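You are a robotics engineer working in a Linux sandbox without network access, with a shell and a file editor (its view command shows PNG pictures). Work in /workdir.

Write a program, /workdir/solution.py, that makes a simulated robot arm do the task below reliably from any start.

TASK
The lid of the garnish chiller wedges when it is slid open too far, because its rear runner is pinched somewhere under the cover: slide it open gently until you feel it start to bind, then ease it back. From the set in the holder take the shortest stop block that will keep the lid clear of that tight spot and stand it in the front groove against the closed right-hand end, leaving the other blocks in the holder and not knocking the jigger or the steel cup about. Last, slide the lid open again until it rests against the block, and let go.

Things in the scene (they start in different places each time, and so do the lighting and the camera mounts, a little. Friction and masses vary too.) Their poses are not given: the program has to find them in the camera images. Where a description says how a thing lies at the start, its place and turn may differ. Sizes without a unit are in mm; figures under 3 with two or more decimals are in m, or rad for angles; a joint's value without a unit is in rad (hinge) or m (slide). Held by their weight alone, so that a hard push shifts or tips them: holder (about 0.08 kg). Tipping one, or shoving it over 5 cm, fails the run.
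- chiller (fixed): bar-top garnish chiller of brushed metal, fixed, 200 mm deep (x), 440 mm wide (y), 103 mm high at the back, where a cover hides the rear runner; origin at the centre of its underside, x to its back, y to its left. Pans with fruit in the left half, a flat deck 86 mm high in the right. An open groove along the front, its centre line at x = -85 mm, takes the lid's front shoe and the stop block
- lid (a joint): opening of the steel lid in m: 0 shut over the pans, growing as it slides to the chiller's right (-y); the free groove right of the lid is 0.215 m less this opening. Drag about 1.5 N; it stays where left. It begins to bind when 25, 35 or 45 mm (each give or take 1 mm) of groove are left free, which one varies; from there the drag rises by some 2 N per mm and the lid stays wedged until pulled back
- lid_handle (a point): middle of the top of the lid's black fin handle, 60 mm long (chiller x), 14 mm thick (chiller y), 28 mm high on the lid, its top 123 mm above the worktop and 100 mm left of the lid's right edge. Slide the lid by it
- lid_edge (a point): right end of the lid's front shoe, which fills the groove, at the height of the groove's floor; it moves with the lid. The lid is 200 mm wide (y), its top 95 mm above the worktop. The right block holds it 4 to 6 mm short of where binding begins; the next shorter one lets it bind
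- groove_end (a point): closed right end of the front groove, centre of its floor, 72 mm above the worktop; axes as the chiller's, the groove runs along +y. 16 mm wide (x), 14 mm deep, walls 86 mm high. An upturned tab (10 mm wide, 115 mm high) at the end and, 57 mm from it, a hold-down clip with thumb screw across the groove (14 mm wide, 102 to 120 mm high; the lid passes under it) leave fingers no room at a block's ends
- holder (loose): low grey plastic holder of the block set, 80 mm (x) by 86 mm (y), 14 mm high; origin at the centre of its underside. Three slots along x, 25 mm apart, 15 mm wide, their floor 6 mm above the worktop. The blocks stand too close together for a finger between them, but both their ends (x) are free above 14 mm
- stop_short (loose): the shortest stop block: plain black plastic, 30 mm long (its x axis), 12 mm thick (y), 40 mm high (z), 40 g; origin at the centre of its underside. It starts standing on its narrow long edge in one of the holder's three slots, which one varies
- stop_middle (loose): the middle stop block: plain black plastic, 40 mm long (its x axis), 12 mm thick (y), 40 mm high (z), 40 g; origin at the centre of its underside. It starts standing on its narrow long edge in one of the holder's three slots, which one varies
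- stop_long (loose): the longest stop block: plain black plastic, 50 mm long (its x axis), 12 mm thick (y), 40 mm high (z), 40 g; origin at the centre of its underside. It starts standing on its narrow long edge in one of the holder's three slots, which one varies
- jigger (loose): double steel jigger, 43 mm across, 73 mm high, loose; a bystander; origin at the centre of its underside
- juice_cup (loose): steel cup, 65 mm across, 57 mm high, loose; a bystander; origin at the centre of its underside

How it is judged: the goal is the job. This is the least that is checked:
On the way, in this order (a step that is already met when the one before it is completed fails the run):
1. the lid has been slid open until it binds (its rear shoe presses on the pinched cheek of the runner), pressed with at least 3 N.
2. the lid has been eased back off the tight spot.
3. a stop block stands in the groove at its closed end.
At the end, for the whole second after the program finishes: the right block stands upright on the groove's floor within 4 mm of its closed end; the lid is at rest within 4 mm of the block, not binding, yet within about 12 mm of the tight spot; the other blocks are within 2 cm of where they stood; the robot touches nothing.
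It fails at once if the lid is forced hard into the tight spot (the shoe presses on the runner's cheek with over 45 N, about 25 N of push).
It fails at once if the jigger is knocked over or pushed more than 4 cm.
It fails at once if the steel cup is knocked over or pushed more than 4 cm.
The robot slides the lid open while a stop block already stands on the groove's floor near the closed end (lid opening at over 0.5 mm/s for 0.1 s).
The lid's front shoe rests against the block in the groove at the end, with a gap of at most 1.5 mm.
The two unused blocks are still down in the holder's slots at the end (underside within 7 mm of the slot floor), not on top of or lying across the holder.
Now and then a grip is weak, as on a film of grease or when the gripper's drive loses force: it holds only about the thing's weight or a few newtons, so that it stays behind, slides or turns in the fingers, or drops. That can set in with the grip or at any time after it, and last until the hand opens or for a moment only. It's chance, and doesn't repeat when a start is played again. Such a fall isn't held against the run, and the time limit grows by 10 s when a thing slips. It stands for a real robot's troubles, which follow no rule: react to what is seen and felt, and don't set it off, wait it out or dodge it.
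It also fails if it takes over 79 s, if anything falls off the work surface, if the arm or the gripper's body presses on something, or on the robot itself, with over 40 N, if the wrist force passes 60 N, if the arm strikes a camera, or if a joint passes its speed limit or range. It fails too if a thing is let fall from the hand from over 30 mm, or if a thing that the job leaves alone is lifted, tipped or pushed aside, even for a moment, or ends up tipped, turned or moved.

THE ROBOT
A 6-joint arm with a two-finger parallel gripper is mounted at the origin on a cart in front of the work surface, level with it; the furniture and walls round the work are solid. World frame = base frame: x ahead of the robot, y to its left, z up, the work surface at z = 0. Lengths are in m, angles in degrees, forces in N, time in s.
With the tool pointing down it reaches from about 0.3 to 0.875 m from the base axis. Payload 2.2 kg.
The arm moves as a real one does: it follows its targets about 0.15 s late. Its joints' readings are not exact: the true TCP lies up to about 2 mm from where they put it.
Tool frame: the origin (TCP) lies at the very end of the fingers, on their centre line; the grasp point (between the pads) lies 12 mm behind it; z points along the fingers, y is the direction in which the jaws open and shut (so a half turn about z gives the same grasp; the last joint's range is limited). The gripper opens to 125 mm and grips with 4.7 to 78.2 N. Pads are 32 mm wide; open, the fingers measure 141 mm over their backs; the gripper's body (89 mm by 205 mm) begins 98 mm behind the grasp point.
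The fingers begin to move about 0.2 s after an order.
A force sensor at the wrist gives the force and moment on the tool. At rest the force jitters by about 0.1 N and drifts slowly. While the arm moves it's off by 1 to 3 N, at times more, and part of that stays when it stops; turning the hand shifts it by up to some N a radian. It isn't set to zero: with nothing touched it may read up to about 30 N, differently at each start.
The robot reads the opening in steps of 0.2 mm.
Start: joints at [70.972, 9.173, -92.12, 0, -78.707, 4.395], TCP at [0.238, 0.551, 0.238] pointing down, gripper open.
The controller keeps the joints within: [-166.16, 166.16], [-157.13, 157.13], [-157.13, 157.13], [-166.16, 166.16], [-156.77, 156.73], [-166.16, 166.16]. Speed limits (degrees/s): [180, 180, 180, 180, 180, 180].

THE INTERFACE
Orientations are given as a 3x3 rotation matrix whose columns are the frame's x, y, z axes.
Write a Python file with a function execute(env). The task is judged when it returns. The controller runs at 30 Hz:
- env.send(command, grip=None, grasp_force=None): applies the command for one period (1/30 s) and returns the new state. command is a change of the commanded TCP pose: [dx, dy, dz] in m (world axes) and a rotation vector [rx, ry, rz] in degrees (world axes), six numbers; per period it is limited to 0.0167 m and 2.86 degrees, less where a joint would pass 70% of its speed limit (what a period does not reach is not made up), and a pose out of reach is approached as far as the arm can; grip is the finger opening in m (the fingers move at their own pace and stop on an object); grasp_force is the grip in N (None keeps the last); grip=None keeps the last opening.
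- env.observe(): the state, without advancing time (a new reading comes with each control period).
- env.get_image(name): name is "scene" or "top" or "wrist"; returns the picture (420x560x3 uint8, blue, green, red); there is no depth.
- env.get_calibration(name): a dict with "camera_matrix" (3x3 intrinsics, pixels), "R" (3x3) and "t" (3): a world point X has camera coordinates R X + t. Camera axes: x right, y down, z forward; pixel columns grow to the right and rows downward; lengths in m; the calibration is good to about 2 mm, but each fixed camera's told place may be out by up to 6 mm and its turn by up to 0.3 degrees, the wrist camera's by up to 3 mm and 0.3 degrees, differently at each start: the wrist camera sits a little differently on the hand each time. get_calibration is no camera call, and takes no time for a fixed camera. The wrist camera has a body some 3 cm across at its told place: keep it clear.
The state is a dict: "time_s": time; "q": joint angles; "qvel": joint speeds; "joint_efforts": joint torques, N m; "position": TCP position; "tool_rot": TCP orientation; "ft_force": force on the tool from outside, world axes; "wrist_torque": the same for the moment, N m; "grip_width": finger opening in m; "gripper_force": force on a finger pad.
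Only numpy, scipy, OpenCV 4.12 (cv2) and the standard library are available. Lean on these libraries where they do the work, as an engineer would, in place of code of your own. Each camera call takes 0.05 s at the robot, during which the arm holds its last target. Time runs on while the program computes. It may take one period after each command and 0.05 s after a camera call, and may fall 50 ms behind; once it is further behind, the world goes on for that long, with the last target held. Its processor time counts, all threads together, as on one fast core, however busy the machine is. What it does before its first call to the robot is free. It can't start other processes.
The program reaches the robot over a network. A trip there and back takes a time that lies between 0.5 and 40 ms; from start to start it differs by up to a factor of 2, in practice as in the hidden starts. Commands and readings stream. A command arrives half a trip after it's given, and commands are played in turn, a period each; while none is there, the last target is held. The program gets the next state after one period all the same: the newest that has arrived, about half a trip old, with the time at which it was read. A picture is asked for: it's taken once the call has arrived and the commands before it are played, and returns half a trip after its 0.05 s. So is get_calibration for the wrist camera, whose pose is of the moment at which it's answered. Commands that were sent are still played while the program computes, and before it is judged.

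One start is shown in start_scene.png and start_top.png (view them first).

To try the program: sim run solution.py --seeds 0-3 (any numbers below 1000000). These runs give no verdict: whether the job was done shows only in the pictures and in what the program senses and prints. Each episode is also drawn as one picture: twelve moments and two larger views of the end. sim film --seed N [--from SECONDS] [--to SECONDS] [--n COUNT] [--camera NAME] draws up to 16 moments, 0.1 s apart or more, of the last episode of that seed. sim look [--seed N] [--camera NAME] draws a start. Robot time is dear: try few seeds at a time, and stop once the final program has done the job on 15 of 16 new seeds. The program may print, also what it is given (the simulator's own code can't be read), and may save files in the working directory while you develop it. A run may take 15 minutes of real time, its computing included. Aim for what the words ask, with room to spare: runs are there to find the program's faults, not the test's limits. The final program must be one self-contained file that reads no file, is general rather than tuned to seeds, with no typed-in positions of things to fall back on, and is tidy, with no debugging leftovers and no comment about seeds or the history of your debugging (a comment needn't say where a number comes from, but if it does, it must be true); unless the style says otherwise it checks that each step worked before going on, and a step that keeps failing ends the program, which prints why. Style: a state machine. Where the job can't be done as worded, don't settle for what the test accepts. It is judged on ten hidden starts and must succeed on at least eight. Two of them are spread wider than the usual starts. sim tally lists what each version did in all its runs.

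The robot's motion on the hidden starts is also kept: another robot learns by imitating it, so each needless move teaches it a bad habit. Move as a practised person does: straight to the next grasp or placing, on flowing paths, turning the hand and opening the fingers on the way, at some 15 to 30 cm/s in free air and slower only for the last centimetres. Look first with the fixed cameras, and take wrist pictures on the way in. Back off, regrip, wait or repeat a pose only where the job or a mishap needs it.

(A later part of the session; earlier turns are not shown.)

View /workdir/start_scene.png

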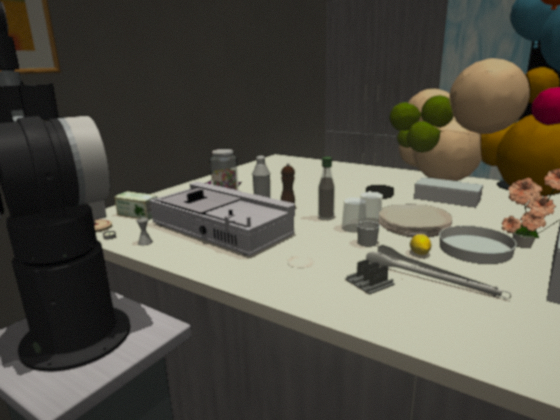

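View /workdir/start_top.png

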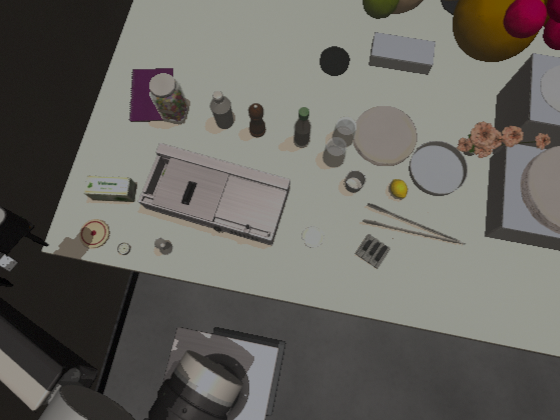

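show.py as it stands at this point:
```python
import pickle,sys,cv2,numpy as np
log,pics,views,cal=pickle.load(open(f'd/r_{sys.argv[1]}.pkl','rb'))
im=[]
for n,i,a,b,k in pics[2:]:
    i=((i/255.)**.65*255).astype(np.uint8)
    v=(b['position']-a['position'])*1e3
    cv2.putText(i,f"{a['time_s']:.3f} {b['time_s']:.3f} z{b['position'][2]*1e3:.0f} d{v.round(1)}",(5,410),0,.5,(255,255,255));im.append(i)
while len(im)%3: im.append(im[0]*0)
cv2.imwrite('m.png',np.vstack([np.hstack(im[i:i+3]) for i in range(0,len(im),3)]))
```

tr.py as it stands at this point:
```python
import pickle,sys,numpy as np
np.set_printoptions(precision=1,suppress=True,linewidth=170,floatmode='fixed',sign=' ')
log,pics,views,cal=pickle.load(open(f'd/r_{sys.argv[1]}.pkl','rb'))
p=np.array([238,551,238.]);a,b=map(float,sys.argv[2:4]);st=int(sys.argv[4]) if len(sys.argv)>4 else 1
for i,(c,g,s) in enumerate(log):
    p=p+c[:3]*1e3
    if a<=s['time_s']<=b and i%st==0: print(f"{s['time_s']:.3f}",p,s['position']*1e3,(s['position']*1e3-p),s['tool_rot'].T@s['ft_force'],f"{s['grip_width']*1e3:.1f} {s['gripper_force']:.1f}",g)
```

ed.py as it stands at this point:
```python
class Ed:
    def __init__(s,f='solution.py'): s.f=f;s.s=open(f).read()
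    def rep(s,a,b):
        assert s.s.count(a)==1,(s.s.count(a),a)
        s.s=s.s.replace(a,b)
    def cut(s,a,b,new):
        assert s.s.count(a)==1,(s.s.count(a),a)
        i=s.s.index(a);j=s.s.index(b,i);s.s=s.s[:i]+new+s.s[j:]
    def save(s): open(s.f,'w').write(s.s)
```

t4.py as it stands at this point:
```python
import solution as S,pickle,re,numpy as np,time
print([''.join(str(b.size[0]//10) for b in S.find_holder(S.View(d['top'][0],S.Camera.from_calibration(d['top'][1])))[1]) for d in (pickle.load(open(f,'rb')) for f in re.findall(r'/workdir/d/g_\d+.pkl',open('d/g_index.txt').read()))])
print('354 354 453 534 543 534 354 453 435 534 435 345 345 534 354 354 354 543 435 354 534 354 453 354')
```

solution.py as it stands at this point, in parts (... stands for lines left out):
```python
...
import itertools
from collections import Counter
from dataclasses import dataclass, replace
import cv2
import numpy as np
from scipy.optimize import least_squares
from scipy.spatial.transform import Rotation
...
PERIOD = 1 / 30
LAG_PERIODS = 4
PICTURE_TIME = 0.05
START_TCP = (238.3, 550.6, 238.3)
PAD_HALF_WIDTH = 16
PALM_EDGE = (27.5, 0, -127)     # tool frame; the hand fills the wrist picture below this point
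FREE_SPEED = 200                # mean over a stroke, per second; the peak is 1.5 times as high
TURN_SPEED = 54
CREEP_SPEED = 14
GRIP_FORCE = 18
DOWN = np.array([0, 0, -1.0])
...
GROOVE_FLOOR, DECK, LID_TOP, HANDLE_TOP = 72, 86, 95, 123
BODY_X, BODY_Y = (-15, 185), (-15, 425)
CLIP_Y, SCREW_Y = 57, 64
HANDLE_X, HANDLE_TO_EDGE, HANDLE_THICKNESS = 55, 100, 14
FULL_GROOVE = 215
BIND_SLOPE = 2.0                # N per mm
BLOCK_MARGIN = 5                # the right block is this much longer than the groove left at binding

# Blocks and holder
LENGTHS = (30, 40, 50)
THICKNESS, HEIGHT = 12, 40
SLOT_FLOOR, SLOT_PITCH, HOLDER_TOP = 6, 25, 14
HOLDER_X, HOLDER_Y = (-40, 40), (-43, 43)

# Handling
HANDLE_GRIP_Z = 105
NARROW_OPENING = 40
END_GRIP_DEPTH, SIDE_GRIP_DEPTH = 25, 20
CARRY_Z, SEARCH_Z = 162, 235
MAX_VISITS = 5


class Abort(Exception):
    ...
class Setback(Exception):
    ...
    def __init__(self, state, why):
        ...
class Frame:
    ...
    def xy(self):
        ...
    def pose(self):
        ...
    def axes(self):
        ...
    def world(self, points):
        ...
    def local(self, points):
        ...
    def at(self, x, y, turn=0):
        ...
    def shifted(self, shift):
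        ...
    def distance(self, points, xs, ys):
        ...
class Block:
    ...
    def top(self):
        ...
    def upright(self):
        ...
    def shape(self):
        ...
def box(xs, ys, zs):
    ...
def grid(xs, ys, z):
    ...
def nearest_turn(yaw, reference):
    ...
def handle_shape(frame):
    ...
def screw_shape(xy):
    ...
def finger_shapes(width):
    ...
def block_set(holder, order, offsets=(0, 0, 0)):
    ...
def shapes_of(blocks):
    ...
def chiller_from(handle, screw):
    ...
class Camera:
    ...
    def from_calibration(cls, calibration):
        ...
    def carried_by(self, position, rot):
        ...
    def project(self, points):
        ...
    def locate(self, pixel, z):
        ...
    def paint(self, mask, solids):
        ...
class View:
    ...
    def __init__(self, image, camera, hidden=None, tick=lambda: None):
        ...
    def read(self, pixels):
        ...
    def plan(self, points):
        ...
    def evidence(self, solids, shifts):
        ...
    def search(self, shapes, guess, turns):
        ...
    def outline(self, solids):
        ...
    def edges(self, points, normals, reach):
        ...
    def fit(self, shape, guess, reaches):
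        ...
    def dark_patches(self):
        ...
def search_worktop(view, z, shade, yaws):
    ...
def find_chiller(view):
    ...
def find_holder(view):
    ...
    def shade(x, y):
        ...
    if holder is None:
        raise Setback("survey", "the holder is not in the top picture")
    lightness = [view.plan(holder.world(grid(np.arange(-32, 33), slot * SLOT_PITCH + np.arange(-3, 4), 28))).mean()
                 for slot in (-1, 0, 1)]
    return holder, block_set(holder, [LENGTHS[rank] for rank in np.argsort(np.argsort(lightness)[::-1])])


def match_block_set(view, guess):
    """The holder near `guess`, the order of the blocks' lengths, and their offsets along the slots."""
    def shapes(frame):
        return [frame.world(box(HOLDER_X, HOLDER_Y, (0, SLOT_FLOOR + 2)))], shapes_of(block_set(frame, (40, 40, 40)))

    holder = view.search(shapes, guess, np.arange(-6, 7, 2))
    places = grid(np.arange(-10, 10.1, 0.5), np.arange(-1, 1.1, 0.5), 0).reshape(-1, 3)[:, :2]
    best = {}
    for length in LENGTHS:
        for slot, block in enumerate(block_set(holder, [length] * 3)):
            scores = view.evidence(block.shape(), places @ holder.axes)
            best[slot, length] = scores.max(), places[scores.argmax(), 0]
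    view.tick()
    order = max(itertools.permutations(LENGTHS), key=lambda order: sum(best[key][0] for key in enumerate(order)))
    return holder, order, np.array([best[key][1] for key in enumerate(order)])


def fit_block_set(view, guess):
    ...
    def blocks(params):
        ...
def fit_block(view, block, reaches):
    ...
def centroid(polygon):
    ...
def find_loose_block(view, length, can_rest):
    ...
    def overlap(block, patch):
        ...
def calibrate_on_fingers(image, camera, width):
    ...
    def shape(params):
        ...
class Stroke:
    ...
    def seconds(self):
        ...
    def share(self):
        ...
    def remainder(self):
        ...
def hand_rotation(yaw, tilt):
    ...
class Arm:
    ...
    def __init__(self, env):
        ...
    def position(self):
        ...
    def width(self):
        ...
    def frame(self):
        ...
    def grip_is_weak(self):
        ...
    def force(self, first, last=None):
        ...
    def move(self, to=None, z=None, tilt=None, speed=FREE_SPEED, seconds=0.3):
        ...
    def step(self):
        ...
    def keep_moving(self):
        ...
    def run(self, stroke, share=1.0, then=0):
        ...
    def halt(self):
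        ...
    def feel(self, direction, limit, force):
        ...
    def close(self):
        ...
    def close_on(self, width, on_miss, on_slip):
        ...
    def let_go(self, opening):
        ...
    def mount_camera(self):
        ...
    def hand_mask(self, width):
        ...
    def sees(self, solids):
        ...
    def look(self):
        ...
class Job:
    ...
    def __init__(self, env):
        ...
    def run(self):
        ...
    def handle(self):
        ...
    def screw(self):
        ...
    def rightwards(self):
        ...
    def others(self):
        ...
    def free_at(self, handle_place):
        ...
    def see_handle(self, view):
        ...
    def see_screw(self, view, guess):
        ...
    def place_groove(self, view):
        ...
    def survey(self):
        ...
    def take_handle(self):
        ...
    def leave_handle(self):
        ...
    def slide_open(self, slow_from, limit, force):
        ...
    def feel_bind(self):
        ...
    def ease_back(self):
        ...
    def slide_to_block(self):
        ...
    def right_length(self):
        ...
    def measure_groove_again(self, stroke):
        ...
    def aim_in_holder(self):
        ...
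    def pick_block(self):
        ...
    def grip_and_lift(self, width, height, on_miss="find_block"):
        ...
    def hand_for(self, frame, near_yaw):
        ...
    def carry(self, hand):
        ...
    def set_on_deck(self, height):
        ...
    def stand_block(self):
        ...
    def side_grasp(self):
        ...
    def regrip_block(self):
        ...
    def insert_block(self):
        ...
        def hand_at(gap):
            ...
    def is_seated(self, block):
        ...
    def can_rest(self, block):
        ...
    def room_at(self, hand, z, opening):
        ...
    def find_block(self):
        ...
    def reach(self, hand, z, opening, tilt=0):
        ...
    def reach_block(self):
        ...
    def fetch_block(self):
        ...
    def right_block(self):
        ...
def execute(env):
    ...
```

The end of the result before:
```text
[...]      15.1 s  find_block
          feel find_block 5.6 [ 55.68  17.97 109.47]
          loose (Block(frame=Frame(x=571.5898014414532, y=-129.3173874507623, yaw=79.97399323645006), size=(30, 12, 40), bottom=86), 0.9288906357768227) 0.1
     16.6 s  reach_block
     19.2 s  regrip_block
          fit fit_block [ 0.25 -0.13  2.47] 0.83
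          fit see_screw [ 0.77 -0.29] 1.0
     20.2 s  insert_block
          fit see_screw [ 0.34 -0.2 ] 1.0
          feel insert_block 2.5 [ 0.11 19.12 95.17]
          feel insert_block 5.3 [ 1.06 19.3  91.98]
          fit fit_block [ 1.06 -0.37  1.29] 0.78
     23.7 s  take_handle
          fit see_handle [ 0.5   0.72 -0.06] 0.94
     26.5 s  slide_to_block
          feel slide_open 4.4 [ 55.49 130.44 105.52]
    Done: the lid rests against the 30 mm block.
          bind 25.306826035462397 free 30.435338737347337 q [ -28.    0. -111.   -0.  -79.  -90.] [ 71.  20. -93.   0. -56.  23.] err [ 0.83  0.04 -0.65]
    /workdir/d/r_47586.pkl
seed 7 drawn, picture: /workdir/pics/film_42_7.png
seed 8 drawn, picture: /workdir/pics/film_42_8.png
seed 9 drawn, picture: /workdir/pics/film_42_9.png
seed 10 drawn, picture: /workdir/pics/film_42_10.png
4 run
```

```bash
cd /workdir; sim film --seed 7 --from 24 --to 37 --n 12 --camera scene; python3 show.py 42885; python3 tr.py 87365 29.5 32.6 3
```

View /workdir/pics/film_42_9.png

View /workdir/pics/film_42_7.png

```text
picture: /workdir/pics/part_1_7.png
29.558 [593.5 -63.2 135.7] [590.8 -63.6 136.4] [-2.8 -0.3  0.7] [10.5  0.4 -0.9] 29.7 18.0 0.0
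29.658 [593.5 -63.6 135.7] [591.2 -64.3 137.1] [-2.3 -0.7  1.4] [11.4  1.4 -2.5] 29.7 18.0 0.0
29.758 [593.5 -64.0 135.7] [591.0 -64.9 136.7] [-2.5 -1.0  1.0] [10.6  0.7 -3.1] 29.7 18.0 0.0
29.858 [593.5 -64.3 135.7] [591.2 -65.6 136.5] [-2.3 -1.3  0.8] [10.5  1.3 -2.9] 29.7 18.0 0.0
29.958 [593.5 -64.6 135.7] [591.4 -66.2 136.1] [-2.1 -1.6  0.4] [10.3  0.5 -4.7] 29.7 18.0 0.0
30.058 [593.4 -64.8 135.7] [591.5 -66.8 135.7] [-2.0 -2.0  0.0] [ 8.8  0.3 -4.3] 29.7 18.0 0.0
30.158 [593.4 -65.0 135.7] [591.6 -67.2 135.4] [-1.8 -2.2 -0.3] [10.5  0.5 -5.8] 29.7 18.0 0.0
30.258 [593.4 -65.1 135.6] [591.7 -67.6 135.1] [-1.7 -2.5 -0.5] [ 9.4  0.2 -6.0] 29.7 18.0 0.0
30.358 [593.4 -65.2 134.1] [591.8 -68.0 134.8] [-1.6 -2.7  0.7] [10.3  0.6 -6.3] 29.7 18.0 0.0
30.458 [593.4 -65.2 131.1] [592.6 -67.5 134.1] [-0.9 -2.3  3.0] [ 8.9  0.7 -6.4] 29.7 18.0 0.0
30.558 [593.4 -65.2 127.2] [593.1 -66.7 132.1] [-0.3 -1.5  4.9] [ 9.2  0.5 -6.4] 29.7 18.0 0.0
30.658 [593.4 -65.2 122.8] [593.4 -65.5 129.7] [-0.0 -0.3  6.9] [ 8.4  0.0 -6.3] 29.7 18.0 0.0
30.758 [593.4 -65.2 118.3] [593.5 -65.0 126.1] [ 0.1  0.3  7.8] [ 9.1  1.0 -6.5] 29.7 18.0 0.0
30.858 [593.4 -65.2 114.2] [594.4 -65.3 121.8] [ 1.0 -0.1  7.7] [ 9.0  0.5 -7.2] 29.7 18.0 0.0
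30.958 [593.4 -65.2 110.8] [594.8 -65.8 117.6] [ 1.4 -0.6  6.7] [ 9.6  0.1 -6.3] 29.7 18.0 0.0
31.058 [593.4 -65.2 108.1] [594.4 -65.7 113.4] [ 1.0 -0.5  5.3] [ 9.2  0.2 -6.3] 29.7 18.0 0.0
31.158 [593.4 -65.2 106.3] [594.1 -65.7 110.2] [ 0.7 -0.5  3.9] [ 8.8  0.5 -6.4] 29.7 18.0 0.0
31.258 [593.4 -65.2 104.9] [594.0 -65.7 107.8] [ 0.6 -0.5  3.0] [ 9.0  0.9 -6.3] 29.7 18.0 0.0
31.358 [593.4 -65.2 103.5] [594.0 -65.7 106.3] [ 0.6 -0.5  2.8] [ 9.1  0.5 -6.3] 29.7 18.0 0.0
31.458 [593.4 -65.2 102.1] [594.2 -65.6 105.2] [ 0.8 -0.4  3.1] [ 7.9  0.6 -7.9] 29.7 18.0 0.0
31.558 [593.4 -65.2 100.7] [594.2 -65.7 104.0] [ 0.8 -0.4  3.3] [ 7.9  0.7 -8.0] 29.7 18.0 0.0
31.658 [593.4 -65.2  99.4] [594.2 -65.7 102.2] [ 0.8 -0.5  2.8] [ 7.8  0.8 -8.2] 29.7 18.0 0.0
31.758 [593.4 -65.2  99.4] [594.2 -65.7 101.3] [ 0.8 -0.5  1.9] [  6.8   0.7 -10.6] 29.7 18.0 0.049747
31.858 [593.4 -65.2  99.4] [594.2 -65.7 101.3] [ 0.8 -0.4  1.9] [  5.8   1.1 -12.5] 29.7 18.0 0.049747
31.958 [593.4 -65.2  99.8] [593.9 -65.5  99.2] [ 0.5 -0.3 -0.6] [ 9.3  0.9 -5.5] 43.3 0.0 0.049747
32.058 [593.4 -65.2 105.3] [593.7 -65.6  99.2] [ 0.3 -0.4 -6.1] [ 8.5  0.6 -6.9] 49.1 0.0 0.049747
32.158 [593.4 -65.2 115.5] [593.1 -65.1 101.1] [ -0.4   0.1 -14.4] [10.2  1.5 -4.8] 49.6 0.0 0.049747
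32.258 [593.4 -65.2 128.3] [592.5 -64.7 109.7] [ -1.0   0.5 -18.6] [ 9.9  0.9 -5.7] 49.6 0.0 0.049747
32.358 [593.4 -65.2 141.5] [593.1 -65.2 122.4] [ -0.3   0.1 -19.1] [ 8.9  1.6 -6.6] 49.8 0.0 0.049747
32.458 [593.4 -65.2 152.8] [594.0 -65.6 136.3] [  0.6  -0.4 -16.5] [ 7.6  0.8 -6.7] 49.8 0.0 0.04
32.558 [593.5 -65.2 160.1] [594.2 -66.1 148.6] [  0.8  -0.9 -11.5] [ 8.7  1.3 -5.1] 49.8 0.0 0.04
```

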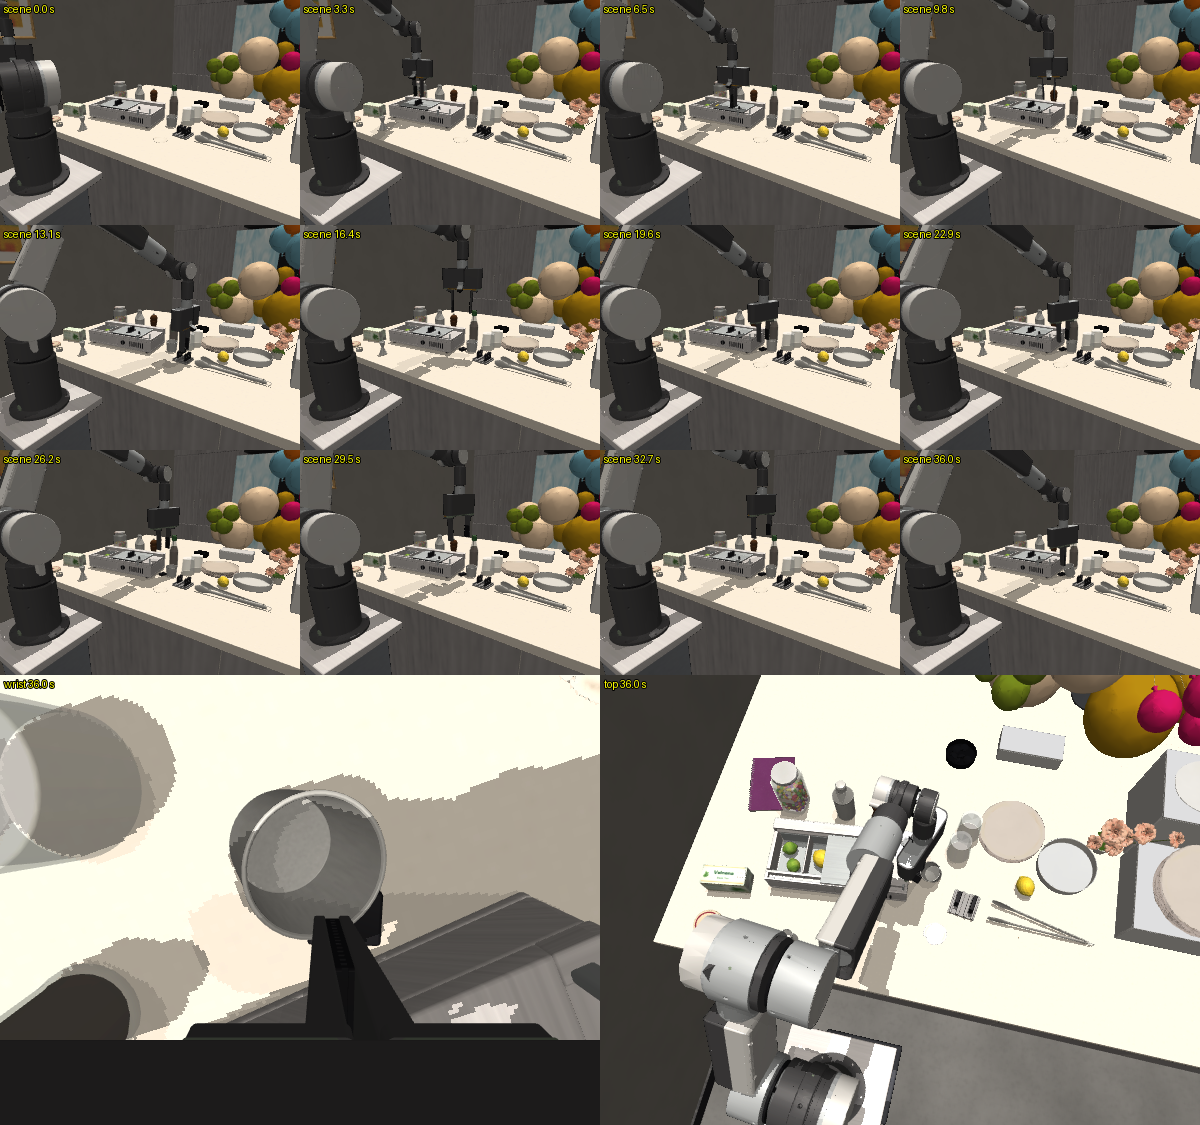

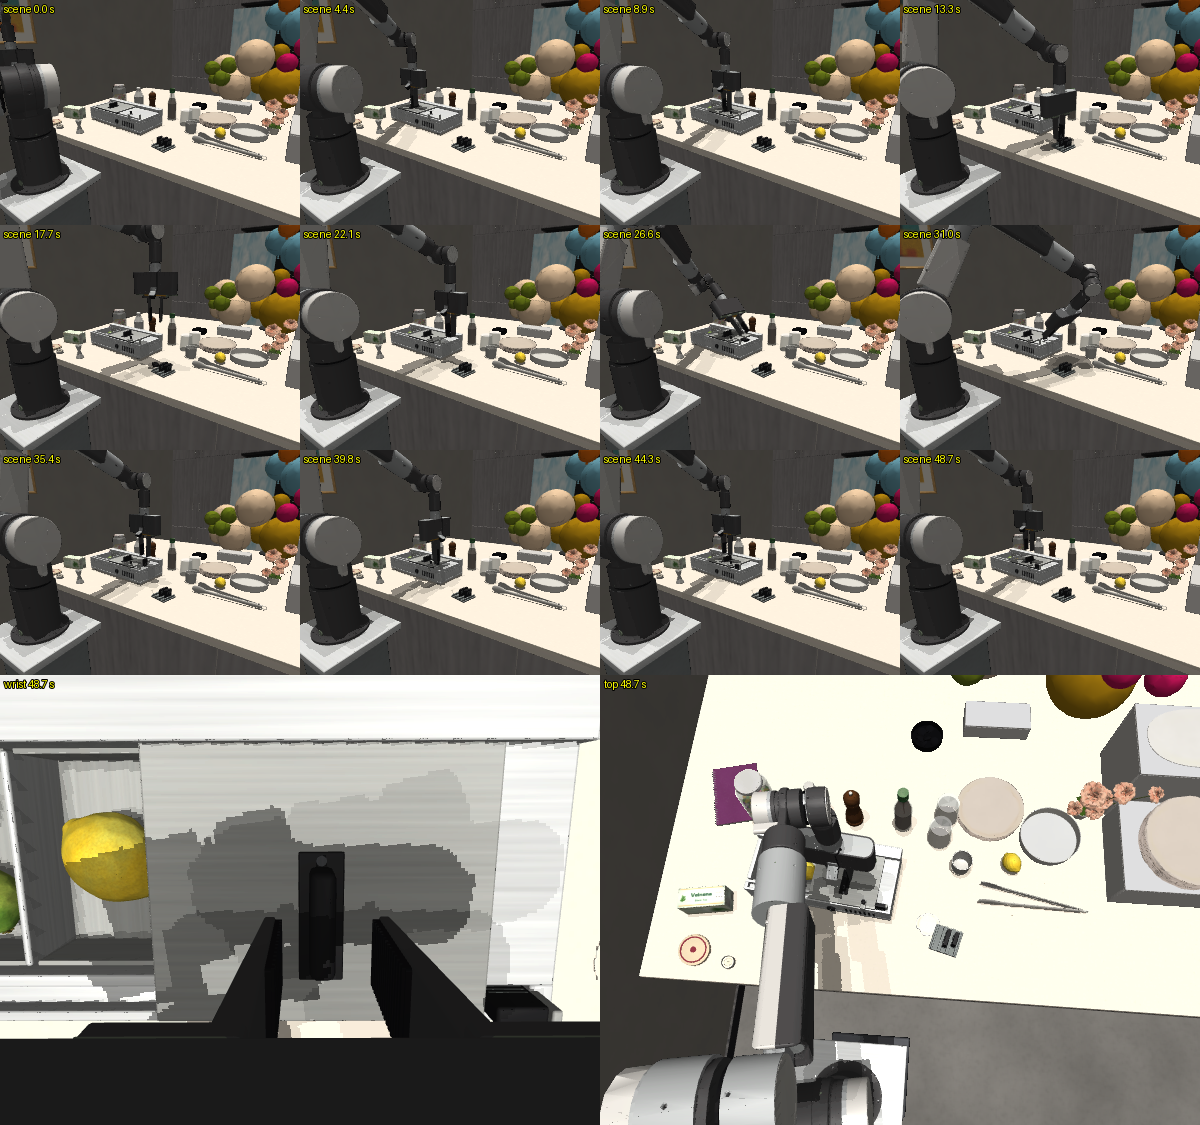

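```bash
cd /workdir; python3 - <<'E'
from ed import Ed
e=Ed()
e.rep('''def match_block_set''','''def find_cups(view):
    """Centres of the rims in the top picture that are of the steel cup's size."""
    xs, ys = np.arange(250, 900, 1.5), np.arange(-700, 600, 1.5)
    plan = cv2.normalize(view.plan(grid(xs, ys, CUP_HEIGHT)), None, 0, 255, cv2.NORM_MINMAX, cv2.CV_8U)
    rims = cv2.HoughCircles(plan, cv2.HOUGH_GRADIENT, 1, 40, param1=60, param2=16, minRadius=19, maxRadius=23)
    return [] if rims is None else [np.array([xs[0], ys[0]]) + 1.5 * rim[1::-1] for rim in rims[0]]


def match_block_set''')
e.rep("# Handling\n","CUP_RADIUS, CUP_HEIGHT = 32.5, 57\n\n# Handling\n")
e.s=e.s.replace("HOLDER_X, HOLDER_Y = (-40, 40), (-43, 43)\n\nCUP","HOLDER_X, HOLDER_Y = (-40, 40), (-43, 43)\nCUP").replace("# Blocks and holder","# Blocks, holder and steel cup")
e.save()
E
cat > t8.py <<'E'
import solution as S,pickle,re,numpy as np,time,cv2
o=[]
for f in re.findall(r'/workdir/d/g_\d+.pkl',open('d/g_index.txt').read()):
    d=pickle.load(open(f,'rb'));v=S.View(d['top'][0],S.Camera.from_calibration(d['top'][1]));t=time.time();c=S.find_cups(v);t=time.time()-t
    im=cv2.cvtColor(v.plan(S.grid(np.arange(850,330,-2),np.arange(50,-550,-2),57)).astype(np.uint8),cv2.COLOR_GRAY2BGR)
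    for p in c: cv2.circle(im,(int((50-p[1])/2),int((850-p[0])/2)),16,(0,0,255),1)
    o.append(im)
print(t);cv2.imwrite('m.png',np.vstack([np.hstack(o[i:i+6]) for i in range(0,24,6)]))
E
python3 t8.py
```

View /workdir/m.png

```text
0.030849695205688477
```

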